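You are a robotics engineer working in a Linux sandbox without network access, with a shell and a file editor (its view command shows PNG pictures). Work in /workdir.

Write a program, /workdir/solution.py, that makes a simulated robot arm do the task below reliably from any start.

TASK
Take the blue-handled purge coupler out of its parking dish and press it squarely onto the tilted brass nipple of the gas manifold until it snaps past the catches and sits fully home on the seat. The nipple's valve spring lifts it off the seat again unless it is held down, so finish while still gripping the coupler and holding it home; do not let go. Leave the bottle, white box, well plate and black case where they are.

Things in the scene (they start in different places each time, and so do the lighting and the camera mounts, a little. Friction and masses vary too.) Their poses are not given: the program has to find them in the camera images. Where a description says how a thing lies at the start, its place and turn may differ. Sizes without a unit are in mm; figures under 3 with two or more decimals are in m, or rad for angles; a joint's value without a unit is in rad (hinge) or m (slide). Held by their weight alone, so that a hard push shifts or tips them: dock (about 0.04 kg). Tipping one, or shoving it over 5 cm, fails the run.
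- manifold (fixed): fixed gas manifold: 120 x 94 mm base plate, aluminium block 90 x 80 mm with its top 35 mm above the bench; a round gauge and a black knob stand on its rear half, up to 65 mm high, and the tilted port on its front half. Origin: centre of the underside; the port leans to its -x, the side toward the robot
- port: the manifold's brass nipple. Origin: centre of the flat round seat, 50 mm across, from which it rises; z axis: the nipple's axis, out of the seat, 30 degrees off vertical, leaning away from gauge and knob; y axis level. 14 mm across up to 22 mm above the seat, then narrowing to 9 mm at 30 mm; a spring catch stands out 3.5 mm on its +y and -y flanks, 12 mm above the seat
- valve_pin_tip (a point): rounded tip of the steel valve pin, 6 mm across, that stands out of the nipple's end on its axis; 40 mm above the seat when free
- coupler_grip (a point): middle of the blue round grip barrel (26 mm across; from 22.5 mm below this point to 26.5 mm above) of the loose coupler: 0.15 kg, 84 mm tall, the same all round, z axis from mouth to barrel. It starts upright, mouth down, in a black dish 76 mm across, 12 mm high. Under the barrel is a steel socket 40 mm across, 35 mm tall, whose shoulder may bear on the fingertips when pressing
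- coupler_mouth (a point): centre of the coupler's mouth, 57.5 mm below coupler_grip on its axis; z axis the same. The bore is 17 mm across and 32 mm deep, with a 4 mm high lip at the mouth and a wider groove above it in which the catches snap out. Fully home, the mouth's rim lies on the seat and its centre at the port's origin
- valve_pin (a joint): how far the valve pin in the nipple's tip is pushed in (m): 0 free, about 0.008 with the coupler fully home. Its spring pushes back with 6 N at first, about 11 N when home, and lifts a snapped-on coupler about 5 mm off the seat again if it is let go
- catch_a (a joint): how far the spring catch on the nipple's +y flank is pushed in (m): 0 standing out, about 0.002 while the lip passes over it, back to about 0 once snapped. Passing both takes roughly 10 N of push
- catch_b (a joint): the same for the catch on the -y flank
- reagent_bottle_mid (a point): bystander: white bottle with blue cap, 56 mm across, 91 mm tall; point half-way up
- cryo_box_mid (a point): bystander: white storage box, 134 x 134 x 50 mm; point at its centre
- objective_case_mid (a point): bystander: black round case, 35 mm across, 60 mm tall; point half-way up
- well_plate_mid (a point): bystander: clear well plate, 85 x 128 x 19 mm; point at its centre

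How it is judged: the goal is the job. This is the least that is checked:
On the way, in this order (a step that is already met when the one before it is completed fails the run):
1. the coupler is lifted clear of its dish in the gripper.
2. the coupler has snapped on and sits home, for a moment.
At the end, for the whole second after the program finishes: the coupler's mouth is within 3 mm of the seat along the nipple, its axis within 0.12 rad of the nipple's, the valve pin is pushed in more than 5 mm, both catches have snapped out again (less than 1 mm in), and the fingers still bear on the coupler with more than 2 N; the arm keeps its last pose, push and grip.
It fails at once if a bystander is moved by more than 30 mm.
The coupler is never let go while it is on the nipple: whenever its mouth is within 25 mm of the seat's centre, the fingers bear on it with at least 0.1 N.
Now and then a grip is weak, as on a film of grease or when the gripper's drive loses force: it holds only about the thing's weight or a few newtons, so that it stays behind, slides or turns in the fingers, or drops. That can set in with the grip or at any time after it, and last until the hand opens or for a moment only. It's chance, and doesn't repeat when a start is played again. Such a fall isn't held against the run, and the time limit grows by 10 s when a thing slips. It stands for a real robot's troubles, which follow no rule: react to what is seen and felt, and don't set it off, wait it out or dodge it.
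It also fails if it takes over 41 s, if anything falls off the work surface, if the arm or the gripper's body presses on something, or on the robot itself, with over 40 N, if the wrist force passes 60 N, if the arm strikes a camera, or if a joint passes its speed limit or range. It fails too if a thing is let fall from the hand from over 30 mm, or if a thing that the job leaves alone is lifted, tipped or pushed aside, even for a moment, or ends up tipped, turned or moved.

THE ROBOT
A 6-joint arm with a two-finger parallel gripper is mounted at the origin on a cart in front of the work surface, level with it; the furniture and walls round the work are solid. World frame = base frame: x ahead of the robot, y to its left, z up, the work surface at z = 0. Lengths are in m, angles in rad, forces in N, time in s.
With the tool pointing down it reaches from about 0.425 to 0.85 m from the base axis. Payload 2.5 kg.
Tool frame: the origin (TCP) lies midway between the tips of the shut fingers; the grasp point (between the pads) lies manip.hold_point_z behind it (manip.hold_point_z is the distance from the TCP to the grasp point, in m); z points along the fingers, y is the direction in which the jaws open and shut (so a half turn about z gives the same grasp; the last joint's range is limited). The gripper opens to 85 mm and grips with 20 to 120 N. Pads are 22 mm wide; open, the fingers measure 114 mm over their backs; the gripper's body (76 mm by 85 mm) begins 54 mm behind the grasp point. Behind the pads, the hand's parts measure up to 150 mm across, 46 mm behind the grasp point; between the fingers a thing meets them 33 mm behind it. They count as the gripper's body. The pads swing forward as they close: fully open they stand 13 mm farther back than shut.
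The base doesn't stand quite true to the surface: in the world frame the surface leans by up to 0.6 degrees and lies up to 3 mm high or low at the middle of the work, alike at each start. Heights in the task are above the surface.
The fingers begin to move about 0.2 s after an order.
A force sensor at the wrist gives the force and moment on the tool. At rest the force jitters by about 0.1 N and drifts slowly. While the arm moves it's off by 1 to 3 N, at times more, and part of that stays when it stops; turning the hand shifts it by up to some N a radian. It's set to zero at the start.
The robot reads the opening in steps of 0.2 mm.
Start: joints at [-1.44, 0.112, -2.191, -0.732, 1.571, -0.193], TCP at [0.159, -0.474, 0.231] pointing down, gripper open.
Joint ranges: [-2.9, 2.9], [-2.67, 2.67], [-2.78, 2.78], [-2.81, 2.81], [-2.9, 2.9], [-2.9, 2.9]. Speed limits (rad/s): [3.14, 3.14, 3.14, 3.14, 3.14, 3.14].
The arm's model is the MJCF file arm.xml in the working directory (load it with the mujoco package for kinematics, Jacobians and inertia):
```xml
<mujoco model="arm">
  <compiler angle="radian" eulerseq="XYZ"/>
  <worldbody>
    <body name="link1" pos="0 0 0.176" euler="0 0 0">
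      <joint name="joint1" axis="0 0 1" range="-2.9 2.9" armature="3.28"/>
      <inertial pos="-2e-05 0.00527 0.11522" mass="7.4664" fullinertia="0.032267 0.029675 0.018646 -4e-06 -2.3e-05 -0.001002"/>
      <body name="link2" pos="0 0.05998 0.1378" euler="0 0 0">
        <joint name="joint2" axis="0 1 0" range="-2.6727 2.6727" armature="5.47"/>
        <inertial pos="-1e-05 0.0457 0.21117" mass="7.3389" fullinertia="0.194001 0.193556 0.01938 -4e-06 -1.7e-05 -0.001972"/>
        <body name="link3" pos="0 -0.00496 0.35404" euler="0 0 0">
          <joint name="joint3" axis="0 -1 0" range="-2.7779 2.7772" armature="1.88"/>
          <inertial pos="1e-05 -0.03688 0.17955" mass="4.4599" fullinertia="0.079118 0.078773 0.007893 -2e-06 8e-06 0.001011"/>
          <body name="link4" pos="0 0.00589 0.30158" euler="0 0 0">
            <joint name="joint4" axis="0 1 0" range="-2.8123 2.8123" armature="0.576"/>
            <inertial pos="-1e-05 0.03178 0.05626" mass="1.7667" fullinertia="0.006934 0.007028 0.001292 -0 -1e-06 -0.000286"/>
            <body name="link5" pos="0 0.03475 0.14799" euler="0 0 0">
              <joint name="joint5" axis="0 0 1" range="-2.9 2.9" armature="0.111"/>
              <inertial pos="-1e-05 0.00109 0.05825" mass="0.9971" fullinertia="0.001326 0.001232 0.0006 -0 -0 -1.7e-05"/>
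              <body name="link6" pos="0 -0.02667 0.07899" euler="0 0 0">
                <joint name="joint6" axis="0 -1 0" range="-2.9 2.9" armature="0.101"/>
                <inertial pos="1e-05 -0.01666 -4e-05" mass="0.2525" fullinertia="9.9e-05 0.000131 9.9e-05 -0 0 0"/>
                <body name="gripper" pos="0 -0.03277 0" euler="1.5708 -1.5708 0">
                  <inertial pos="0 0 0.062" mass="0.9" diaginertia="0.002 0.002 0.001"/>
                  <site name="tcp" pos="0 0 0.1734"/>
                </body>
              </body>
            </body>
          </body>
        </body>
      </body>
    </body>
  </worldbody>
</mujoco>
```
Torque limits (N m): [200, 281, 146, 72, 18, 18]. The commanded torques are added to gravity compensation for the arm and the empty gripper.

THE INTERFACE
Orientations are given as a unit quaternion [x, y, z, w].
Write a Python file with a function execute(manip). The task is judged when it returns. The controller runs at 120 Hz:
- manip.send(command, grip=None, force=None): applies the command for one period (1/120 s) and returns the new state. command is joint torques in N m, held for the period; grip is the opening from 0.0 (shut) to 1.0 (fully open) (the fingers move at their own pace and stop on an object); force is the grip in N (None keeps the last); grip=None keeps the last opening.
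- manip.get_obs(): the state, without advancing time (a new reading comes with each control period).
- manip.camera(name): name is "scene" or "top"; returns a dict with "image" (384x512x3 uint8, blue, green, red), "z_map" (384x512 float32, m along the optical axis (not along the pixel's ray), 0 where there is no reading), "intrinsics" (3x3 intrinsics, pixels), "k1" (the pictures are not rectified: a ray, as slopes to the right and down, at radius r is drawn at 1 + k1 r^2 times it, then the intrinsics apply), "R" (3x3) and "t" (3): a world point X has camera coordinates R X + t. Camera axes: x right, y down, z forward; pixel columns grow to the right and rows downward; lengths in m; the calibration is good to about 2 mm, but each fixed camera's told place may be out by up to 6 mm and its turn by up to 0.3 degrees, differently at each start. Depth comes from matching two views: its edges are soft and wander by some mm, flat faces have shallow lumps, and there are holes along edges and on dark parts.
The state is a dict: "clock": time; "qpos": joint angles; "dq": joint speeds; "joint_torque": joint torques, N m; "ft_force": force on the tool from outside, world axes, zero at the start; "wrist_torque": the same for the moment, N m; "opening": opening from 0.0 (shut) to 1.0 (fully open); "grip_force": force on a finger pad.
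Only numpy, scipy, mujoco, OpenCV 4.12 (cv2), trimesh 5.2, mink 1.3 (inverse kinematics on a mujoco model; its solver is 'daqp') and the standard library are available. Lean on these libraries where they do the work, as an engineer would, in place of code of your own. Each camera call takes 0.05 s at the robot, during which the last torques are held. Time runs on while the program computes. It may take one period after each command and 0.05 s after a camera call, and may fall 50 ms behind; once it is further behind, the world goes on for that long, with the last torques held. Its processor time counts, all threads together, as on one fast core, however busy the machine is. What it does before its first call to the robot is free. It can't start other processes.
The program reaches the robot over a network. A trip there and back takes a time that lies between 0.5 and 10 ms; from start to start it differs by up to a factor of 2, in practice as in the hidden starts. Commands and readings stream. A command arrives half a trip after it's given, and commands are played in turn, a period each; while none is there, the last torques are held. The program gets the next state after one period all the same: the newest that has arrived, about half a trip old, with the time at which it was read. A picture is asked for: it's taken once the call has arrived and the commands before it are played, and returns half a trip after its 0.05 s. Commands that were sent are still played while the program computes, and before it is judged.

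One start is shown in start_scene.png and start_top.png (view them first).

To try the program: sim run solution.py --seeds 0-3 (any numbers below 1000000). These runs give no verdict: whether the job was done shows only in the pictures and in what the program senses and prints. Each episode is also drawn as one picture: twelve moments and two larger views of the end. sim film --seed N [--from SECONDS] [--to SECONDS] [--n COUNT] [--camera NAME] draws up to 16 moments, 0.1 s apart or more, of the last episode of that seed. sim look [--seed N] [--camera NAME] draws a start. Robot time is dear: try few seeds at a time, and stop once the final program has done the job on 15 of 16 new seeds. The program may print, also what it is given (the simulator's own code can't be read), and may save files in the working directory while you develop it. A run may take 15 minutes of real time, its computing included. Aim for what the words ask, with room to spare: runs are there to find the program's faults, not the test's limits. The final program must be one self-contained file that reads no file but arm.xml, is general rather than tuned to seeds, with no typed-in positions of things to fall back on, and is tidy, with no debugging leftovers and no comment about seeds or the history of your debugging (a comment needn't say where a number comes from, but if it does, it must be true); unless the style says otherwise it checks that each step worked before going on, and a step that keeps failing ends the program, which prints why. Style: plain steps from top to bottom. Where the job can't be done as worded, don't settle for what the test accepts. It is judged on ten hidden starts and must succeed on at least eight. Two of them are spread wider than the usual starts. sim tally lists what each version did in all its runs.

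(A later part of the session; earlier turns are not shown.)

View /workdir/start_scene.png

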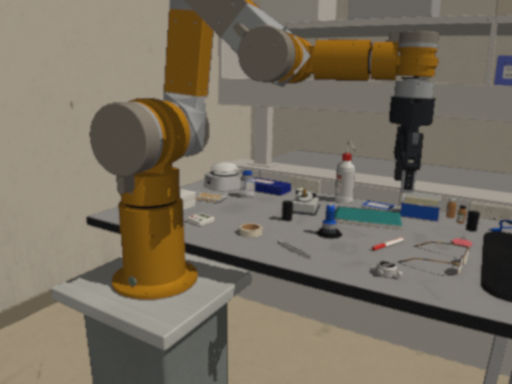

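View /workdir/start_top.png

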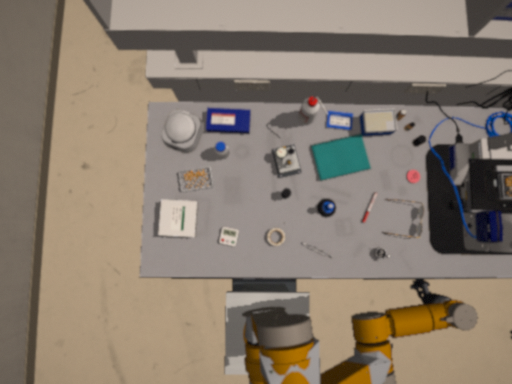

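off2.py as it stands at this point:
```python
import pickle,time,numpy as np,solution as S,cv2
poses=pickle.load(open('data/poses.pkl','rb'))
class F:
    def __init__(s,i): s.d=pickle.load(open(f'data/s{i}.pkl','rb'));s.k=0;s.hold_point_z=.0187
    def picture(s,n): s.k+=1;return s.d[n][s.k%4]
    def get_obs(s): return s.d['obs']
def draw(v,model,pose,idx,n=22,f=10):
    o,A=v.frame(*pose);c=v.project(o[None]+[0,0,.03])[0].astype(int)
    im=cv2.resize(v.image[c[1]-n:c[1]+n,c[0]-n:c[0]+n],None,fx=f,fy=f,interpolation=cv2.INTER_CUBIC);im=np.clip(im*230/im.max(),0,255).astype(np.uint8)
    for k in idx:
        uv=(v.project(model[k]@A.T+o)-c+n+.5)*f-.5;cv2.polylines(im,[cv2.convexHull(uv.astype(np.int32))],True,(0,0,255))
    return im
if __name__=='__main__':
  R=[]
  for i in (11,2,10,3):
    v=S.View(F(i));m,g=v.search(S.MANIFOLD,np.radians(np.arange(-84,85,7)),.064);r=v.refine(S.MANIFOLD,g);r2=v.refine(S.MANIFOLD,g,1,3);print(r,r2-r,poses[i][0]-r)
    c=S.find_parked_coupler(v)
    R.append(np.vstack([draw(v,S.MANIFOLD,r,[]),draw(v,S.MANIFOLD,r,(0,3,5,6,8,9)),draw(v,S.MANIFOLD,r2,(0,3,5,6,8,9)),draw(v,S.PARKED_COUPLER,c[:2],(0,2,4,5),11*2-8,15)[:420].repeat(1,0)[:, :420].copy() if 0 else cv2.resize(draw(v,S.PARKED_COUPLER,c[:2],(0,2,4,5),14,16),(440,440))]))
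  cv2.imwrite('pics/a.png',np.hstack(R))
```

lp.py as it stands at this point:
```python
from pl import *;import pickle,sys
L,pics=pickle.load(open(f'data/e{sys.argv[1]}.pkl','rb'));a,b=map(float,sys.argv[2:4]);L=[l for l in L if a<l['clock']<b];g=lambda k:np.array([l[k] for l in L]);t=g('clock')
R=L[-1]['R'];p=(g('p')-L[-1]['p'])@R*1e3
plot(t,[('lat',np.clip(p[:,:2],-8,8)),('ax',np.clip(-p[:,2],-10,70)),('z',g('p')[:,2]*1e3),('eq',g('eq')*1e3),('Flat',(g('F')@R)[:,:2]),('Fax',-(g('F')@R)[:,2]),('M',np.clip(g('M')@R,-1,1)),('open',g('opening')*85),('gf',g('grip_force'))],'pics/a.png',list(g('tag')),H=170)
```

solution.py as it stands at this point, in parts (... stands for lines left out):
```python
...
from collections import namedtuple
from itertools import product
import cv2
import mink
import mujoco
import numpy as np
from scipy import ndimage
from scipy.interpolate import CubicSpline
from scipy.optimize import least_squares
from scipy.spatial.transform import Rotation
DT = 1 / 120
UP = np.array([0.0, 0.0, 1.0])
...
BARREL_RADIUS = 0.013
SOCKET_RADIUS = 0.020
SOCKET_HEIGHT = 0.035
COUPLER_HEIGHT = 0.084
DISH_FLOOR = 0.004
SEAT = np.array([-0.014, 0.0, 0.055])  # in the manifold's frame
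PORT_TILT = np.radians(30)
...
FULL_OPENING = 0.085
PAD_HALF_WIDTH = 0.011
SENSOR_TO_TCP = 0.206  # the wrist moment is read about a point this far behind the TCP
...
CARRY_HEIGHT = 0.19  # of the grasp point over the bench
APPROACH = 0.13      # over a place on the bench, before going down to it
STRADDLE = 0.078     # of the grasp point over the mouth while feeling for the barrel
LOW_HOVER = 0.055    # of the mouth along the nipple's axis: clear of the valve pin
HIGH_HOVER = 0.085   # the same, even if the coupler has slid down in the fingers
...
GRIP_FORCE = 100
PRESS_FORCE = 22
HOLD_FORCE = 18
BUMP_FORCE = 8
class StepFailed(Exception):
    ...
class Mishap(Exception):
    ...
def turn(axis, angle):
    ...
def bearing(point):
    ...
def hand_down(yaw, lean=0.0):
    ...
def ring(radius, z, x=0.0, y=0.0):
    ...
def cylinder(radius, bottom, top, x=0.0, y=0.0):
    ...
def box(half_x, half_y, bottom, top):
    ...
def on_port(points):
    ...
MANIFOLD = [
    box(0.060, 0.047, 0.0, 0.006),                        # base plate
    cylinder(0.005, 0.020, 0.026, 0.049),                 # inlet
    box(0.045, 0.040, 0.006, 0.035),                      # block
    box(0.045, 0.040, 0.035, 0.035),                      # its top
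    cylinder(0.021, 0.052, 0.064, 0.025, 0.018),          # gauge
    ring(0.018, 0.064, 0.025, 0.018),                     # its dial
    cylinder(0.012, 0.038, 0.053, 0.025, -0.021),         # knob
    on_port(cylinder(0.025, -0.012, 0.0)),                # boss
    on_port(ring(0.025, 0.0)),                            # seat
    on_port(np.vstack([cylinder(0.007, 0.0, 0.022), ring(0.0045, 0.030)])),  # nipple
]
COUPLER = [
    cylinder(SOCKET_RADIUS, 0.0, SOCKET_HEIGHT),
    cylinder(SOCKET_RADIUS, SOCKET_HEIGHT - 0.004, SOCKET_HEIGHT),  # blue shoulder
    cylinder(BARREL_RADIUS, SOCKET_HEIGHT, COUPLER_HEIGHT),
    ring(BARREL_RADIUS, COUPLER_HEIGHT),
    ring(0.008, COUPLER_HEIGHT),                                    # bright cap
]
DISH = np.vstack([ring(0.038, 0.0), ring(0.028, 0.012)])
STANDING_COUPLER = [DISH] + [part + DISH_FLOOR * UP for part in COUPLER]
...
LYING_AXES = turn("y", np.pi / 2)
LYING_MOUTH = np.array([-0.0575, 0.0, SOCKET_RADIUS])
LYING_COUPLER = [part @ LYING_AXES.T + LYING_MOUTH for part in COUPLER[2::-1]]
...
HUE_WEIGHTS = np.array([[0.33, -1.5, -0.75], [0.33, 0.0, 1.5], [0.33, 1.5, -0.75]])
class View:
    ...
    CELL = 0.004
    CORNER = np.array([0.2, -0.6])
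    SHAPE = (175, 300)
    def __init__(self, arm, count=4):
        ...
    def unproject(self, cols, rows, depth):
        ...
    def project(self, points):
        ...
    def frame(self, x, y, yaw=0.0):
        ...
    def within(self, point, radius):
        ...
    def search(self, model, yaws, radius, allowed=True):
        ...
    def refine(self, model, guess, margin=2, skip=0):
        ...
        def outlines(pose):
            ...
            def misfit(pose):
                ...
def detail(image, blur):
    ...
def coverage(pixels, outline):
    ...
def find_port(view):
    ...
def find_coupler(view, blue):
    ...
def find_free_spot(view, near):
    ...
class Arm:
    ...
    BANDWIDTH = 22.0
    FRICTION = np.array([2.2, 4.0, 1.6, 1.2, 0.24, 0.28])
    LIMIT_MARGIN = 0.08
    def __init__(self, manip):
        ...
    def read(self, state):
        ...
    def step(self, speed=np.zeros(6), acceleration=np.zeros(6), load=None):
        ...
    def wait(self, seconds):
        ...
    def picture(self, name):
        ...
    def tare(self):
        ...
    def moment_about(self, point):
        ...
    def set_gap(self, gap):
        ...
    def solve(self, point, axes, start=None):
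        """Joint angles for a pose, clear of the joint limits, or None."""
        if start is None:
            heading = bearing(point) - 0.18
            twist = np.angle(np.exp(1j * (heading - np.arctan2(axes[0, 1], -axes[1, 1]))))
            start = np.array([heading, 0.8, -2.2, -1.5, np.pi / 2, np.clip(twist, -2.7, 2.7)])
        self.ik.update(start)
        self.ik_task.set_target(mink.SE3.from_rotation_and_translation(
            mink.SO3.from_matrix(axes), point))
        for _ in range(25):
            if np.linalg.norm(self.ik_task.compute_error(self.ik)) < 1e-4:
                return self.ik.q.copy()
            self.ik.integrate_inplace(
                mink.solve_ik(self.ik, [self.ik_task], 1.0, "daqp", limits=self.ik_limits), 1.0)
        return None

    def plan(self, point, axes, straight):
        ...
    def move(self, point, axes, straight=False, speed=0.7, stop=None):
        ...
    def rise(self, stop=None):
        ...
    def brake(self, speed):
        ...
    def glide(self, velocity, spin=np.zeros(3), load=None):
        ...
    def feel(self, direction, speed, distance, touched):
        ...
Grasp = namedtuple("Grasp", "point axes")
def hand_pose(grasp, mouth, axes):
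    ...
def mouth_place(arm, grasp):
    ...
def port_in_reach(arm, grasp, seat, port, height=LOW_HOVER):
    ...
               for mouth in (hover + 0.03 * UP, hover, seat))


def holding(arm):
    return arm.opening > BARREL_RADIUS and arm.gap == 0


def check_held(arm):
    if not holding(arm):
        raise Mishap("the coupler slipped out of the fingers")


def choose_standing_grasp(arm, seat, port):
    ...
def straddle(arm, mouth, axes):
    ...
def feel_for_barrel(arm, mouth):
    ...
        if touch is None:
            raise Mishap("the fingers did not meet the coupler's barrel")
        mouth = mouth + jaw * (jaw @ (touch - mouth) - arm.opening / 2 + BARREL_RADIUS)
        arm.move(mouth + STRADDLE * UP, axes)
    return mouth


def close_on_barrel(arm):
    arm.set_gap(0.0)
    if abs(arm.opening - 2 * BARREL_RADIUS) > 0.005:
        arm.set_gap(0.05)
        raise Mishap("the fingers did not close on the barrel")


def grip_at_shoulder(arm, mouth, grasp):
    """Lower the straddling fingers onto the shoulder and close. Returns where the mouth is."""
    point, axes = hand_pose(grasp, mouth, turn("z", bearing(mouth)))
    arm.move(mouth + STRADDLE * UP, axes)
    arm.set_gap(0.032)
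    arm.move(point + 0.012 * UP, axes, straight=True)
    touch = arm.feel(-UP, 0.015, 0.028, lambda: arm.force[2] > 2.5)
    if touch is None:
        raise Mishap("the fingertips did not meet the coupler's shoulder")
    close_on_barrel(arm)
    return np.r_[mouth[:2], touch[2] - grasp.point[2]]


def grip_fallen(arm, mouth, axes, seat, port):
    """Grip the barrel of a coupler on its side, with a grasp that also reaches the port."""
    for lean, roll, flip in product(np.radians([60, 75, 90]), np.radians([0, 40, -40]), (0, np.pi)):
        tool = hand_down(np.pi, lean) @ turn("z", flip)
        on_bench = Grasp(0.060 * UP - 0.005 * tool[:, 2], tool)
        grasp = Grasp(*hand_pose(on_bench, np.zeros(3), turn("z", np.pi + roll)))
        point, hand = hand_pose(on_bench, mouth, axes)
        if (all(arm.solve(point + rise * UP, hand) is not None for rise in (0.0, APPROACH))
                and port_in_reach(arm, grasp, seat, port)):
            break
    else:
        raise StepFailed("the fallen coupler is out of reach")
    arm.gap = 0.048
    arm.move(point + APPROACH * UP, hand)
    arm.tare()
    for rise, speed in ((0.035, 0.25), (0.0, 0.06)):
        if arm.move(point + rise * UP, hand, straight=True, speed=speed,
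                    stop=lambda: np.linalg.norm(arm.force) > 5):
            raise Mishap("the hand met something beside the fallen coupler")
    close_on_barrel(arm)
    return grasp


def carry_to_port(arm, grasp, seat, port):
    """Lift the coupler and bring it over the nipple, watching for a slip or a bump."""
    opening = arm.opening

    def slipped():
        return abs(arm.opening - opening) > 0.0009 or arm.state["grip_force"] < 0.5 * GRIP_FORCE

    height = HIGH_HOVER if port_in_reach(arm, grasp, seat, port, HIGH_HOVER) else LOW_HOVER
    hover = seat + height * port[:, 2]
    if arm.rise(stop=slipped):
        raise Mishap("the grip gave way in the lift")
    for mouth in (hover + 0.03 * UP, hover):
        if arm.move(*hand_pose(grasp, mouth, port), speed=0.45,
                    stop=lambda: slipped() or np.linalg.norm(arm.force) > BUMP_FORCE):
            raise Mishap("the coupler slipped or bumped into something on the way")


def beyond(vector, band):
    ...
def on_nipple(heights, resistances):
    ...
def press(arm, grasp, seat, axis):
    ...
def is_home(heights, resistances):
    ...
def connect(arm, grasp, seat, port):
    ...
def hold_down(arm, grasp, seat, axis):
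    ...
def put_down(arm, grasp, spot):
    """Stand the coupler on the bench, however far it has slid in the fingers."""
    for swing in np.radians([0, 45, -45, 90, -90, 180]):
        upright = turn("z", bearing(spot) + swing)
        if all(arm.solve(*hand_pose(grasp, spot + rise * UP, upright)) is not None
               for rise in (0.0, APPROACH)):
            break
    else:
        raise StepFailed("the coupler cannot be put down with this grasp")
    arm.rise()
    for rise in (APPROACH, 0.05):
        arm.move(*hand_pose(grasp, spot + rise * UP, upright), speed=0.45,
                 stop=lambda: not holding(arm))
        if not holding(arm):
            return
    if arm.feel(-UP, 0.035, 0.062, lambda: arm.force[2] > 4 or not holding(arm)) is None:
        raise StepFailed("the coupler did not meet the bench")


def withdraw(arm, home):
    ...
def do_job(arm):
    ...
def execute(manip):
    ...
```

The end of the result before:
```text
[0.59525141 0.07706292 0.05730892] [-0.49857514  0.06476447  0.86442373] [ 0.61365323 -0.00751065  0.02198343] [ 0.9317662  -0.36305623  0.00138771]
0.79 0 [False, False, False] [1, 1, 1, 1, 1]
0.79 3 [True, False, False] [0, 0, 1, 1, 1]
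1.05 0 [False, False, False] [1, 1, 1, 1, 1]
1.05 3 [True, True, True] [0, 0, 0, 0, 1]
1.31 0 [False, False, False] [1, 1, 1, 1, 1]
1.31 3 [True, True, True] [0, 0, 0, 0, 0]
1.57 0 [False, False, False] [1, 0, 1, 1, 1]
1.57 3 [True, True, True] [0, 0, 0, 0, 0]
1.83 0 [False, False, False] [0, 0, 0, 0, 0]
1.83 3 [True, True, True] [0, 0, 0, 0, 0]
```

```bash
cd /workdir; python3 - <<'E'
s=open('solution.py').read()
a=s.index("        if start is None:");b=s.index("        self.ik.update(start)")
s=s[:a]+'''        if start is None:
            heading = bearing(point) - 0.18
            twist = np.angle(np.exp(1j * (heading - np.arctan2(axes[0, 1], -axes[1, 1]))))
            twists = [twist] if abs(twist) < 2 else [np.copysign(2.4, twist), -np.copysign(2.4, twist)]
            answers = (self.solve(point, axes, np.array([heading, 0.8, -2.0, -1.3, np.pi / 2, twist]))
                       for twist in twists)
            return next((angles for angles in answers if angles is not None), None)
'''+s[b:]
s=s.replace("    for lean, roll, flip in product(np.radians([60, 75, 90]), np.radians([0, 40, -40]), (0, np.pi)):","    rolls, leans = np.radians([0, 40, -40, 75, -75]), np.radians([60, 75, 90])\n    for roll, lean, flip in product(rolls, leans, (0, np.pi)):")
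open('solution.py','w').write(s)
E
cat > cov.py <<'E'
from off2 import *
import io,contextlib
rng=np.random.default_rng(0)
class Kin(S.Arm):
    def __init__(s): super().__init__(F(0));s.rec=[]
    def step(s,speed=np.zeros(6),acceleration=None,load=None):
        s.read(dict(s.state,qpos=s.target.copy(),dq=speed,opening=max(s.gap,.024)/.085,grip_force=99,clock=s.state['clock']+S.DT));s.rec.append(np.r_[s.target,speed,s.point])
def portf(x,y,yaw): R=S.turn('z',yaw);return np.r_[x,y,0]+R@S.SEAT,R@S.turn('y',-S.PORT_TILT)
def rep(A):
    r=np.array(A.rec);return abs(r[:,6:12]).max(),(A.model.jnt_range[:,1]-abs(r[:,:6])).min()
ok=0;W=[];ls=[]
for i in range(100):
    seat,port=portf(rng.uniform(.44,.72),rng.uniform(-.13,.27),rng.uniform(-.65,.65));m=np.r_[rng.uniform(.38,.56),rng.uniform(-.36,-.05),.004]
    if np.hypot(*m[:2])<.43: continue
    A=Kin()
    try:
        g=S.choose_standing_grasp(A,seat,port);S.straddle(A,m,S.hand_down(S.bearing(m)));A.move(m+.078*S.UP,S.hand_down(S.bearing(m)+np.pi/2));p,ax=S.hand_pose(g,m,S.turn('z',S.bearing(m)));A.move(m+.078*S.UP,ax);A.gap=0;A.move(p,ax,True);S.carry_to_port(A,g,seat,port)
        for _ in range(110): A.glide(-port[:,2]*.06)
        W.append(rep(A));ls.append(round(g.point[2],4))
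    except S.StepFailed as e: print('standing',seat.round(2),port[:,2].round(2),m.round(2),e)
print(np.max(W,0),np.min(W,0),np.unique(ls,return_counts=True));W=[]
for i in range(80):
    seat,port=portf(rng.uniform(.48,.68),rng.uniform(-.1,.22),rng.uniform(-.45,.45));R=S.turn('z',rng.uniform(0,6.28));o=np.r_[rng.uniform(.44,.72),rng.uniform(-.3,.2),0]
    A=Kin()
    try:
        g=S.grip_fallen(A,o+R@S.LYING_MOUTH,R@S.LYING_AXES,seat,port);n=len(A.rec);S.carry_to_port(A,g,seat,port);ok+=1;W.append((*rep(A),np.array(A.rec)[n+100:-50,14].min(),len(A.rec)/120))
    except S.StepFailed as e: print(o.round(2),R[:,0].round(2),seat.round(2),e)
print(ok,np.max(W,0),np.min(W,0))
E
OMP_NUM_THREADS=1 python3 cov.py
```

```text
[2.40380047 0.57882169] [2.40375772 0.08016605] (array([0.0537, 0.0567]), array([76, 10]))
80 [ 2.40514128  0.57882169  0.1895827  10.23333333] [1.37721526 0.08011135 0.13303896 6.49166667]
```

```bash
cd /workdir; (cat solution.py inj_drop.py tail.py; echo "T0=1.5;DUR=.25") > dev.py; sim run dev.py --seeds 16; sed -n 75,420p solution.py
```

```text
seed 16: ran (30.32 s, 0.31 s of it while the program computed)
  peaks (forces smoothed over 0.04 s; joint_speed as a share of its limit): {'wrist_N': 33.26, 'joint_speed': 0.76}
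  printed:
    At 11.9 s the coupler slipped or bumped into something on the way.
    The coupler is home, +1.6 mm from the expected height, and held down with 23 N.
    log 031731
seed 16 drawn, picture: /workdir/pics/film_40_16.png
1 run
    angles = np.linspace(0, 2 * np.pi, 16, endpoint=False)
    return np.c_[x + radius * np.cos(angles), y + radius * np.sin(angles), np.full(16, z)]


def cylinder(radius, bottom, top, x=0.0, y=0.0):
    return np.vstack([ring(radius, bottom, x, y), ring(radius, top, x, y)])


def box(half_x, half_y, bottom, top):
    return np.array([[x, y, z] for x in (-half_x, half_x) for y in (-half_y, half_y)
                     for z in (bottom, top)])


def on_port(points):
    return points @ turn("y", -PORT_TILT).T + SEAT


# A model is a list of convex, evenly coloured parts, each drawn over those before it.
MANIFOLD = [
    box(0.060, 0.047, 0.0, 0.006),                        # base plate
    cylinder(0.005, 0.020, 0.026, 0.049),                 # inlet
    box(0.045, 0.040, 0.006, 0.035),                      # block
    box(0.045, 0.040, 0.035, 0.035),                      # its top
    cylinder(0.021, 0.052, 0.064, 0.025, 0.018),          # gauge
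    ring(0.018, 0.064, 0.025, 0.018),                     # its dial
    cylinder(0.012, 0.038, 0.053, 0.025, -0.021),         # knob
    on_port(cylinder(0.025, -0.012, 0.0)),                # boss
    on_port(ring(0.025, 0.0)),                            # seat
    on_port(np.vstack([cylinder(0.007, 0.0, 0.022), ring(0.0045, 0.030)])),  # nipple
]
COUPLER = [
    cylinder(SOCKET_RADIUS, 0.0, SOCKET_HEIGHT),
    cylinder(SOCKET_RADIUS, SOCKET_HEIGHT - 0.004, SOCKET_HEIGHT),  # blue shoulder
    cylinder(BARREL_RADIUS, SOCKET_HEIGHT, COUPLER_HEIGHT),
    ring(BARREL_RADIUS, COUPLER_HEIGHT),
    ring(0.008, COUPLER_HEIGHT),                                    # bright cap
]
DISH = np.vstack([ring(0.038, 0.0), ring(0.028, 0.012)])
STANDING_COUPLER = [DISH] + [part + DISH_FLOOR * UP for part in COUPLER]
# On its side, with the middle of the barrel over the origin and the mouth toward -x.
LYING_AXES = turn("y", np.pi / 2)
LYING_MOUTH = np.array([-0.0575, 0.0, SOCKET_RADIUS])
LYING_COUPLER = [part @ LYING_AXES.T + LYING_MOUTH for part in COUPLER[2::-1]]

# Blue, green and red to brightness and two colour differences, which shadows disturb less.
HUE_WEIGHTS = np.array([[0.33, -1.5, -0.75], [0.33, 0.0, 1.5], [0.33, 1.5, -0.75]])


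class View:
    """Several averaged top pictures, the bench plane in them, and maps of the bench."""

    CELL = 0.004
    CORNER = np.array([0.2, -0.6])
    SHAPE = (175, 300)

    def __init__(self, arm, count=4):
        shots = [arm.picture("top") for _ in range(count)]
        self.camera = shots[0]
        self.image = np.mean([shot["image"] for shot in shots], axis=0, dtype=np.float32)
        depths = np.array([shot["z_map"] for shot in shots])
        readings = (depths > 0).sum(axis=0)
        rows, cols = np.nonzero(readings)
        points = self.unproject(cols, rows, depths.sum(axis=0)[rows, cols] / readings[rows, cols])

        cells = np.round((points[:, :2] - self.CORNER) / self.CELL).astype(int)
        inside = np.all((cells >= 0) & (cells < self.SHAPE), axis=1)
        points, cells, rows, cols = points[inside], cells[inside], rows[inside], cols[inside]

        design = np.c_[points[:, :2], np.ones(len(points))]
        self.plane = np.zeros(3)
        for band in (0.02, 0.008, 0.005, 0.004, 0.003):
            flat = np.abs(design @ self.plane - points[:, 2]) < band
            self.plane = np.linalg.lstsq(design[flat], points[flat, 2], rcond=None)[0]

        heights = points[:, 2] - design @ self.plane
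        source = np.full(self.SHAPE, -1)
        order = np.argsort(heights)
        source[tuple(cells[order].T)] = order
        nearest = ndimage.distance_transform_edt(source < 0, return_distances=False,
                                                 return_indices=True)
        source = source[tuple(nearest)]
        self.height = heights[source].astype(np.float32)
        blue, green, red = cv2.split(self.image[rows[source], cols[source]])
        self.blue = (blue > 1.5 * red + 8) & (blue > 1.2 * green)
        self.plain = ndimage.maximum_filter(green, 3) < 1.15 * ndimage.minimum_filter(green, 3)

    def unproject(self, cols, rows, depth):
        camera = self.camera
        pixels = np.c_[cols, rows].astype(np.float32)[:, None]
        rays = cv2.undistortPoints(pixels, camera["intrinsics"],
                                   np.array([camera["k1"], 0, 0, 0]))[:, 0]
        return (np.c_[rays, np.ones(len(rays))] * depth[:, None] - camera["t"]) @ camera["R"]

    def project(self, points):
        camera = self.camera
        local = points @ camera["R"].T + camera["t"]
        rays = local[:, :2] / local[:, 2:]
        rays = rays * (1 + camera["k1"] * np.sum(rays ** 2, axis=1, keepdims=True))
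        return rays @ camera["intrinsics"][:2, :2].T + camera["intrinsics"][:2, 2]

    def frame(self, x, y, yaw=0.0):
        """Origin and orientation of a thing standing on the bench."""
        slope = Rotation.from_rotvec([self.plane[1], -self.plane[0], 0]).as_matrix()
        return np.array([x, y, self.plane @ [x, y, 1]]), slope @ turn("z", yaw)

    def within(self, point, radius):
        """The cells of the maps that lie round a point."""
        places = self.CORNER + np.moveaxis(np.indices(self.SHAPE), 0, -1) * self.CELL
        return np.linalg.norm(places - point[:2], axis=-1) < radius

    def search(self, model, yaws, radius, allowed=True):
        """Best match of a model's heights on the bench: r.m.s. misfit and (x, y, yaw)."""
        half = round(radius / self.CELL)
        best = (np.inf, None)
        for yaw in yaws:
            template = np.zeros((2 * half + 1, 2 * half + 1), np.float32)
            for part in sorted(model, key=lambda part: part[:, 2].max()):
                outline = (part @ turn("z", yaw).T)[:, 1::-1] / self.CELL + half
                cv2.fillConvexPoly(template, cv2.convexHull(np.round(outline).astype(np.int32)),
                                   float(part[:, 2].max()))
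            template = cv2.GaussianBlur(template, (0, 0), 1.0)
            cost = cv2.matchTemplate(np.pad(self.height, half), template, cv2.TM_SQDIFF)
            cost = np.where(allowed, cost / template.size, np.inf)
            cell = np.unravel_index(np.argmin(cost), cost.shape)
            if cost[cell] < best[0]:
                best = (cost[cell], np.r_[self.CORNER + np.array(cell) * self.CELL, yaw])
        return np.sqrt(best[0]), best[1]

    def refine(self, model, guess, margin=2, skip=0):
        """Shift (x, y[, yaw]) until the drawn model, in its best colours, matches the picture.

        The pixels compared are those round the parts from index skip on."""
        def outlines(pose):
            origin, axes = self.frame(*pose)
            return [cv2.convexHull(self.project(part @ axes.T + origin).astype(np.float32))[:, 0]
                    for part in model]

        for blur in (1.5, 1.0):
            drawn = outlines(guess)
            low = np.vstack(drawn).min(axis=0).astype(int) - 5
            high = np.vstack(drawn).max(axis=0).astype(int) + 7
            rows, cols = np.mgrid[low[1]:high[1], low[0]:high[0]]
            pixels = np.stack([cols, rows], axis=-1).astype(np.float32)
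            used = ndimage.binary_dilation(
                sum(coverage(pixels, outline) for outline in drawn[skip:]) > 0.5, iterations=margin)
            colours = detail(self.image[rows, cols], np.sqrt(blur ** 2 - 0.99))[used] @ HUE_WEIGHTS

            def misfit(pose):
                layers, free = [], np.ones(rows.shape, np.float32)
                for outline in outlines(pose)[::-1]:
                    layers.append(free * coverage(pixels, outline))
                    free = free - layers[-1]
                shares = detail(np.dstack(layers), blur)[used]
                palette = np.linalg.solve(shares.T @ shares + 1e-3 * np.eye(len(model)),
                                          shares.T @ colours)
                return (shares @ palette - colours).ravel()

            scale, start = np.array([0.001, 0.001, 0.02])[:len(guess)], np.array(guess)
            fit = least_squares(lambda step: misfit(start + (step - 10) * scale),
                                np.full(len(guess), 10.0), diff_step=0.02, loss="cauchy",
                                f_scale=3, max_nfev=10, xtol=0.002)
            guess = start + (fit.x - 10) * scale
        return guess


def detail(image, blur):
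    """The image blurred, less its broad shading, so that shadows count for little."""
    image = cv2.GaussianBlur(image, (0, 0), blur)
    return (image - cv2.GaussianBlur(image, (0, 0), 2 * blur)).astype(float)


def coverage(pixels, outline):
    """Share of each pixel that lies inside a convex outline."""
    edges = np.roll(outline, -1, axis=0) - outline
    normals = np.c_[edges[:, 1], -edges[:, 0]] / np.linalg.norm(edges, axis=1, keepdims=True)
    outside = np.tensordot(normals, pixels, (1, 2)) - np.sum(outline * normals, axis=1)[:, None, None]
    return np.clip(0.5 - outside.max(axis=0), 0, 1)


def find_port(view):
    """Centre of the seat and the port's axes, as seen."""
    misfit, guess = view.search(MANIFOLD, np.radians(np.arange(-84, 85, 7)), 0.064)
    if misfit > 0.016:
        raise StepFailed("the manifold is not in the picture")
    origin, axes = view.frame(*view.refine(MANIFOLD, guess))
    return origin + axes @ SEAT, axes @ turn("y", -PORT_TILT)


def find_coupler(view, blue):
    """The coupler among the blue cells, as seen: its mouth, and its axes if it has fallen over."""
    near_blue = ndimage.uniform_filter(blue.astype(float), 7) > 0.2
    if not near_blue.any():
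        raise StepFailed("the coupler's blue barrel is not in the picture")
    misfit, guess = view.search(STANDING_COUPLER, [0.0], 0.040, near_blue)
    if misfit < 0.020 and view.height[view.within(guess, 0.012)].max() > 0.068:
        origin, _ = view.frame(*view.refine(STANDING_COUPLER, guess[:2], margin=1, skip=1))
        return origin + DISH_FLOOR * UP, None
    misfit, guess = view.search(LYING_COUPLER, np.radians(np.arange(0, 360, 10)), 0.064, near_blue)
    if misfit > 0.020:
        raise StepFailed("nothing blue has the coupler's shape")
    origin, axes = view.frame(*view.refine(LYING_COUPLER, guess))
    for side in (-0.036, 0.036):
        if view.height[view.within(origin + side * axes[:, 1], 0.008)].mean() > 0.025:
            raise StepFailed("there is no room for the fingers beside the fallen coupler")
    return origin + axes @ LYING_MOUTH, axes @ LYING_AXES


def find_free_spot(view, near):
    """A bare, easily reached place on the bench, as close as may be to a point."""
    height = ndimage.gaussian_filter(view.height, 1.0)
    room = ndimage.distance_transform_edt((np.abs(height) < 0.006) & view.plain) * view.CELL
    headroom = ndimage.distance_transform_edt(height < 0.03) * view.CELL
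    spots = view.CORNER + np.argwhere((room > 0.035) & (headroom > 0.09)) * view.CELL
    spots = spots[np.abs(np.linalg.norm(spots, axis=1) - 0.56) < 0.08]
    if not len(spots):
        raise StepFailed("there is no room to put the coupler down")
    return view.frame(*spots[np.argmin(np.linalg.norm(spots - near[:2], axis=1))])[0]


# ---------------------------------------------------------------- moving

class Arm:
    """Computed-torque joint servo. Poses are those of the grasp point between the pads."""

    BANDWIDTH = 22.0
    FRICTION = np.array([2.2, 4.0, 1.6, 1.2, 0.24, 0.28])
    LIMIT_MARGIN = 0.08

    def __init__(self, manip):
        self.manip = manip
        self.pad_length = manip.hold_point_z
        self.model = mujoco.MjModel.from_xml_path("arm.xml")
        self.model.opt.gravity[:] = 0
        self.model.site_pos[0, 2] -= self.pad_length
        self.data = mujoco.MjData(self.model)
        self.ik = mink.Configuration(self.model)
        self.ik_task = mink.FrameTask("tcp", "site", position_cost=1.0, orientation_cost=0.3,
                                      lm_damping=0.1)
        self.ik_limits = [mink.ConfigurationLimit(self.model,
                                                  min_distance_from_limits=self.LIMIT_MARGIN)]
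        self.jacobian, self.inertia = np.zeros((6, 6)), np.zeros((6, 6))
        self.integral = np.zeros(6)
        self.wrench, self.zero = np.zeros(6), np.zeros(6)
        self.gap = FULL_OPENING
        self.read(manip.get_obs())
        self.target = self.state["qpos"].copy()

    def read(self, state):
        self.state = state
        self.data.qpos[:], self.data.qvel[:] = state["qpos"], state["dq"]
        mujoco.mj_forward(self.model, self.data)
        mujoco.mj_jacSite(self.model, self.data, self.jacobian[:3], self.jacobian[3:], 0)
        mujoco.mj_fullM(self.model, self.data, self.inertia)
        self.point = self.data.site_xpos[0].copy()
        self.axes = self.data.site_xmat[0].reshape(3, 3).copy()
        self.opening = state["opening"] * FULL_OPENING
        self.wrench += 0.35 * (np.r_[state["ft_force"], state["wrist_torque"]] - self.wrench)
        self.force, self.moment = np.split(self.wrench - self.zero, 2)

    def step(self, speed=np.zeros(6), acceleration=np.zeros(6), load=None):
        """One control period. Given a load to exert (a wrench), the servo is a plain spring."""
        rate = self.BANDWIDTH
        spring = self.inertia @ (self.target - self.state["qpos"]) * rate ** 2
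        torque = (spring + self.integral + self.data.qfrc_bias
                  + self.inertia @ (acceleration + 1.6 * rate * (speed - self.state["dq"]))
                  + self.FRICTION * np.tanh(speed / 0.006))
        if load is None:
            self.integral += 3 * spring * DT
        else:
            torque += self.jacobian.T @ load
        self.read(self.manip.send(torque, self.gap / FULL_OPENING, GRIP_FORCE))

    def wait(self, seconds):
        for _ in range(round(seconds / DT)):
            self.step()

    def picture(self, name):
        shot = self.manip.camera(name)
        self.step()
        return shot

    def tare(self):
        self.wait(0.15)
        samples = []
        for _ in range(15):
            self.step()
            samples.append(self.wrench.copy())
        self.zero = np.mean(samples, axis=0)
        self.step()

    def moment_about(self, point):
        sensor = self.point - (SENSOR_TO_TCP - self.pad_length) * self.axes[:, 2]
        return self.moment - np.cross(point - sensor, self.force)

    def set_gap(self, gap):
        """Move the fingers and wait until they are there or have closed on something."""
        self.gap = gap
        self.wait(0.25)
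        for _ in range(120):
            if abs(self.opening - gap) < 0.001 or (gap == 0 and self.state["grip_force"] > 15):
                break
            self.step()
        self.wait(0.08)

    def solve(self, point, axes, start=None):
        """Joint angles for a pose, clear of the joint limits, or None."""
        if start is None:
            heading = bearing(point) - 0.18
            twist = np.angle(np.exp(1j * (heading - np.arctan2(axes[0, 1], -axes[1, 1]))))
            twists = [twist] if abs(twist) < 2 else [np.copysign(2.4, twist), -np.copysign(2.4, twist)]
            answers = (self.solve(point, axes, np.array([heading, 0.8, -2.0, -1.3, np.pi / 2, twist]))
                       for twist in twists)
            return next((angles for angles in answers if angles is not None), None)
        self.ik.update(start)
        self.ik_task.set_target(mink.SE3.from_rotation_and_translation(
            mink.SO3.from_matrix(axes), point))
        for _ in range(25):
            if np.linalg.norm(self.ik_task.compute_error(self.ik)) < 1e-4:
                return self.ik.q.copy()
            self.ik.integrate_inplace(
                mink.solve_ik(self.ik, [self.ik_task], 1.0, "daqp", limits=self.ik_limits), 1.0)
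        return None

    def plan(self, point, axes, straight):
        """Joint waypoints to a pose: a straight line, or a swing of the joints that doesn't sag."""
        goal = self.solve(point, axes, self.target if straight else None)
        if goal is None:
            raise StepFailed(f"{np.round(point, 3)} is out of reach")
        path = np.linspace(self.target, goal, 5)
        for angles, on_line in zip(path[1:-1], np.linspace(self.point, point, 5)[1:-1]):
            self.ik.update(angles)
            pose = self.ik.get_transform_frame_to_world("tcp", "site")
            via = on_line if straight else np.r_[pose.translation()[:2], on_line[2]]
            corrected = self.solve(via, pose.rotation().as_matrix(), angles)
            if corrected is not None:
                angles[:] = corrected
        return path

    def move(self, point, axes, straight=False, speed=0.7, stop=None):
        """Move smoothly to a pose. Returns True if stop() ended the move early."""
        path = self.plan(point, axes, straight)
        travel = np.abs(np.diff(path, axis=0)).max(axis=0) * (len(path) - 1)
        distance = np.linalg.norm(point - self.point)
        duration = max(0.3, 1.875 * distance / speed, np.sqrt(5.8 * distance / 1.2),
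                       np.max(1.875 * travel / [1.6, 1.3, 1.3, 1.8, 1.8, 2.4]))
        spline = CubicSpline(np.linspace(0, 1, len(path)), path)
```

```bash
cd /workdir; python3 - <<'E'
s=open('solution.py').read()
a=s.index("def close_on_barrel");b=s.index("def grip_at_shoulder")
s=s[:a]+'''def close_on_barrel(arm):
    """Close the fingers, and once more if opening and force don't show a firm grip."""
    for _ in range(2):
        arm.set_gap(0.0)
        if abs(arm.opening - 2 * BARREL_RADIUS) < 0.005 and firm(arm):
            return
        arm.set_gap(0.034)
    raise Mishap("the fingers did not close firmly on the barrel")


'''+s[b:]
s=s.replace('''def check_held(arm):''','''def firm(arm):
    return arm.state["grip_force"] > 0.5 * GRIP_FORCE


def check_held(arm):''')
s=s.replace('''or arm.state["grip_force"] < 0.5 * GRIP_FORCE''','or not firm(arm)')
s=s.replace('''    opening = arm.opening

''','''    opening, start = arm.opening, arm.point

''')
s=s.replace('''    if arm.rise(stop=slipped):
''','''    if arm.rise(stop=slipped):
        lower(arm, arm.point[2] - start[2] + 0.005)
        arm.set_gap(0.05)
''')
s=s.replace('''def carry_to_port(''','''def lower(arm, distance):
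    """Creep down until the coupler rests on something or is gone. Returns whether it did."""
    return arm.feel(-UP, 0.035, distance, lambda: arm.force[2] > 4 or not holding(arm)) is not None


def carry_to_port(''')
s=s.replace("if arm.feel(-UP, 0.035, 0.062, lambda: arm.force[2] > 4 or not holding(arm)) is None:","if not lower(arm, 0.062):")
s=s.replace('''            scale, start = np.array''','''            # Counting the steps from 10 makes the solver's relative differences about 0.2 mm.
            scale, start = np.array''')
s=s.replace('''        heights = points[:, 2] - design @ self.plane
''','''        # Each cell of the maps shows its highest point, or that of the nearest cell with one.
        heights = points[:, 2] - design @ self.plane
''')
s=s.replace("    FRICTION = np.array([2.2, 4.0, 1.6, 1.2, 0.24, 0.28])","    FRICTION = np.array([2.2, 4.0, 1.6, 1.2, 0.24, 0.28])  # N m").replace("BANDWIDTH = 22.0","BANDWIDTH = 22.0  # rad/s").replace("LIMIT_MARGIN = 0.08","LIMIT_MARGIN = 0.08  # rad")
open('solution.py','w').write(s)
E
(cat solution.py inj_drop.py tail.py; echo "T0=0.3;DUR=.05") > dev.py; sim run dev.py --seeds 17; md5sum solution.py; sim run solution.py --seeds 100-105
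```

```text
seed 17: ran (32.15 s, 0.28 s of it while the program computed)
  peaks (forces smoothed over 0.04 s; joint_speed as a share of its limit): {'wrist_N': 31.01, 'joint_speed': 0.76}
  printed:
    At 14.4 s the grip gave way in the lift.
    The coupler is home, +0.5 mm from the expected height, and held down with 23 N.
    log 044108
seed 17 drawn, picture: /workdir/pics/film_41_17.png
1 run
2ed30072e571e68ad28a2d87a878b757  solution.py
seed 100: ran (19.2 s, 0.15 s of it while the program computed)
  peaks (forces smoothed over 0.04 s; joint_speed as a share of its limit): {'wrist_N': 31.03, 'joint_speed': 0.76}
  printed:
    The coupler is home, +1.4 mm from the expected height, and held down with 23 N.
seed 101: ran (18.82 s, 0.17 s of it while the program computed)
  peaks (forces smoothed over 0.04 s; joint_speed as a share of its limit): {'wrist_N': 32.84, 'joint_speed': 0.76}
  printed:
    The coupler is home, +0.2 mm from the expected height, and held down with 23 N.
seed 102: ran (20.97 s, 0.15 s of it while the program computed)
  peaks (forces smoothed over 0.04 s; joint_speed as a share of its limit): {'wrist_N': 36.65, 'joint_speed': 0.76}
  printed:
    The coupler is home, -0.7 mm from the expected height, and held down with 22 N.
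seed 103: ran (19.94 s, 0.16 s of it while the program computed)
  peaks (forces smoothed over 0.04 s; joint_speed as a share of its limit): {'wrist_N': 34.09, 'joint_speed': 0.76}
  printed:
    The coupler is home, -1.4 mm from the expected height, and held down with 24 N.
seed 104: ran (18.67 s, 0.12 s of it while the program computed)
  peaks (forces smoothed over 0.04 s; joint_speed as a share of its limit): {'wrist_N': 36.19, 'joint_speed': 0.76}
  printed:
    The coupler is home, +0.6 mm from the expected height, and held down with 23 N.
seed 105: ran (20.14 s, 0.14 s of it while the program computed)
  peaks (forces smoothed over 0.04 s; joint_speed as a share of its limit): {'wrist_N': 30.57, 'joint_speed': 0.76}
  printed:
    The coupler is home, -0.7 mm from the expected height, and held down with 22 N.
seed 100 drawn, picture: /workdir/pics/film_47_100.png
seed 101 drawn, picture: /workdir/pics/film_47_101.png
seed 102 drawn, picture: /workdir/pics/film_47_102.png
seed 103 drawn, picture: /workdir/pics/film_47_103.png
seed 104 drawn, picture: /workdir/pics/film_47_104.png
seed 105 drawn, picture: /workdir/pics/film_47_105.png
6 run
```

```bash
cd /workdir; sim run solution.py --seeds 106-110 | grep -v drawn
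```

View /workdir/pics/film_47_102.png

```text
seed 106: ran (18.48 s, 0.14 s of it while the program computed)
  peaks (forces smoothed over 0.04 s; joint_speed as a share of its limit): {'wrist_N': 35.92, 'joint_speed': 0.76}
  printed:
    The coupler is home, +0.2 mm from the expected height, and held down with 23 N.
seed 107: ran (28.62 s, 0.23 s of it while the program computed)
  peaks (forces smoothed over 0.04 s; joint_speed as a share of its limit): {'wrist_N': 32.53, 'joint_speed': 0.76}
  printed:
    At 10.9 s the grip gave way in the lift.
    The coupler is home, +0.5 mm from the expected height, and held down with 23 N.
seed 108: ran (20.02 s, 0.15 s of it while the program computed)
  peaks (forces smoothed over 0.04 s; joint_speed as a share of its limit): {'wrist_N': 35.41, 'joint_speed': 0.76}
  printed:
    The coupler is home, +1.0 mm from the expected height, and held down with 22 N.
seed 109: ran (18.78 s, 0.17 s of it while the program computed)
  peaks (forces smoothed over 0.04 s; joint_speed as a share of its limit): {'wrist_N': 32.95, 'joint_speed': 0.76}
  printed:
    The coupler is home, +2.6 mm from the expected height, and held down with 23 N.
seed 110: ran (19.26 s, 0.14 s of it while the program computed)
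  peaks (forces smoothed over 0.04 s; joint_speed as a share of its limit): {'wrist_N': 33.01, 'joint_speed': 0.76}
  printed:
    The coupler is home, +1.3 mm from the expected height, and held down with 23 N.
5 run
```

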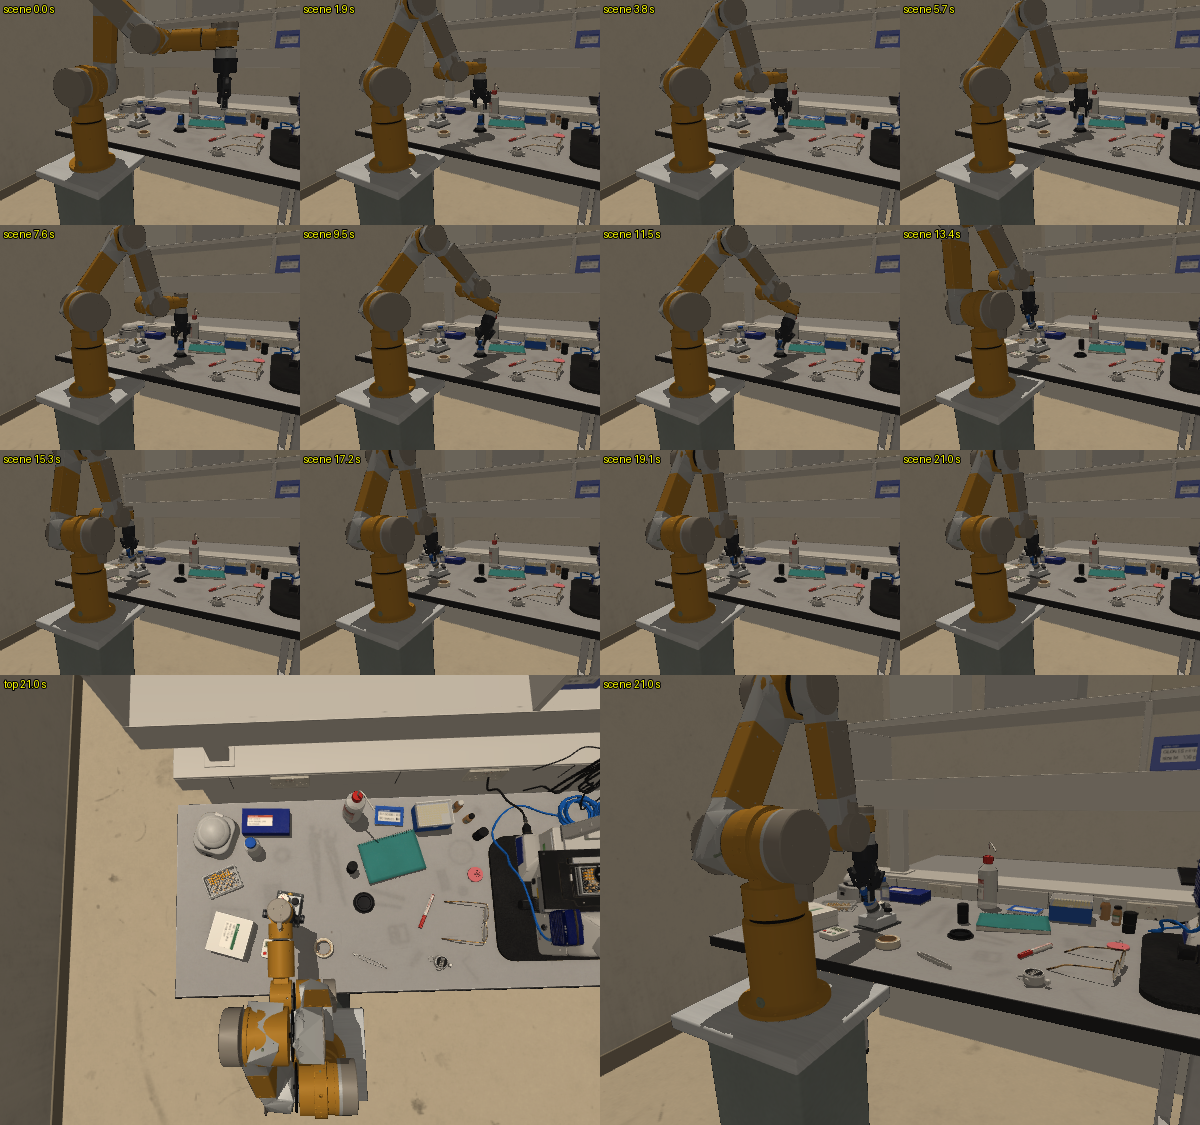

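```bash
cd /workdir; sim run solution.py --seeds 111-115 | grep -v drawn; sim tally | tail -4; md5sum solution.py; python3 - <<'E'
import cv2,glob,numpy as np
T=[]
for s in range(100,116):
    im=cv2.imread(glob.glob(f'pics/film_*_{s}.png')[0]);T.append(cv2.resize(im[840:960,830:1010],None,fx=2.5,fy=2.5,interpolation=cv2.INTER_CUBIC))
cv2.imwrite('pics/a.png',np.vstack([np.hstack(T[i:i+4]) for i in range(0,16,4)]))
E
sed -n '/the steps/,$p' solution.py | grep -n "print"
```

View /workdir/pics/a.png

```text
seed 111: ran (18.47 s, 0.17 s of it while the program computed)
  peaks (forces smoothed over 0.04 s; joint_speed as a share of its limit): {'wrist_N': 34.46, 'joint_speed': 0.76}
  printed:
    The coupler is home, +1.5 mm from the expected height, and held down with 23 N.
seed 112: ran (20.37 s, 0.17 s of it while the program computed)
  peaks (forces smoothed over 0.04 s; joint_speed as a share of its limit): {'wrist_N': 33.61, 'joint_speed': 0.76}
  printed:
    The coupler is home, -1.2 mm from the expected height, and held down with 23 N.
seed 113: ran (19.58 s, 0.14 s of it while the program computed)
  peaks (forces smoothed over 0.04 s; joint_speed as a share of its limit): {'wrist_N': 32.51, 'joint_speed': 0.76}
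  printed:
    The coupler is home, +0.0 mm from the expected height, and held down with 22 N.
seed 114: ran (20.2 s, 0.17 s of it while the program computed)
  peaks (forces smoothed over 0.04 s; joint_speed as a share of its limit): {'wrist_N': 33.06, 'joint_speed': 0.76}
  printed:
    The coupler is home, +0.3 mm from the expected height, and held down with 22 N.
seed 115: ran (19.94 s, 0.12 s of it while the program computed)
  peaks (forces smoothed over 0.04 s; joint_speed as a share of its limit): {'wrist_N': 36.16, 'joint_speed': 0.76}
  printed:
    The coupler is home, +1.1 mm from the expected height, and held down with 22 N.
5 run
version 15, dev.py: 2 runs, on seeds 12,16; peak wrist force 42 N, highest fall 116 mm, largest shift of a thing to be left alone 1 mm
version 16, dev.py: 1 runs, on seeds 16; peak wrist force 33 N, highest fall 90 mm, largest shift of a thing to be left alone 1 mm
version 17, dev.py: 1 runs, on seeds 17; peak wrist force 31 N, highest fall 1 mm, largest shift of a thing to be left alone 3 mm
version 18, solution.py as it stands: 16 runs, on seeds 100-115; peak wrist force 37 N, highest fall 0 mm, largest shift of a thing to be left alone 3 mm
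2ed30072e571e68ad28a2d87a878b757  solution.py
439:        print(f"The coupler stopped {heights[-1] * 1000:.0f} mm up, "
532:            print(f"The coupler is home, {height * 1000:+.1f} mm from the expected height, "
536:            print(f"At {arm.state['clock']:.1f} s {mishap}.")
552:        print(f"Giving up: {failure}.")
```

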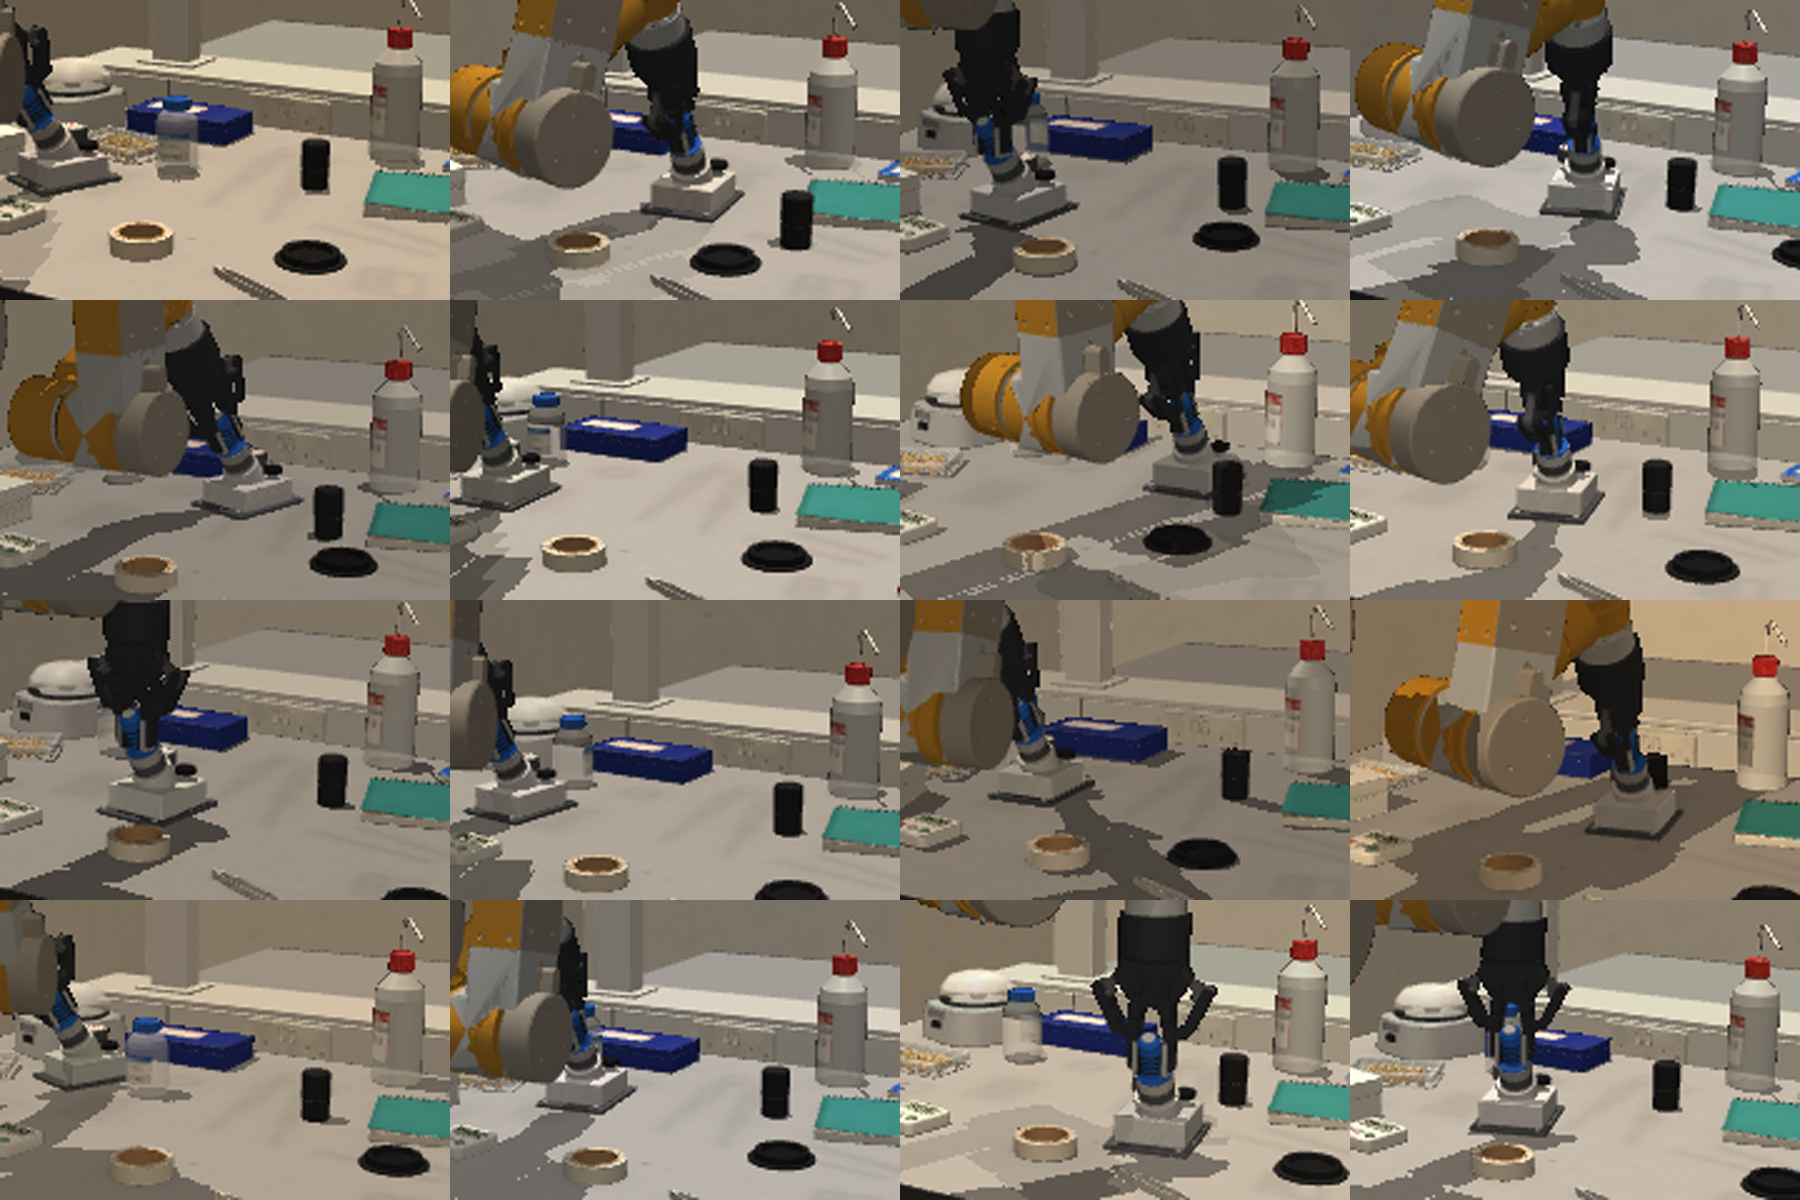

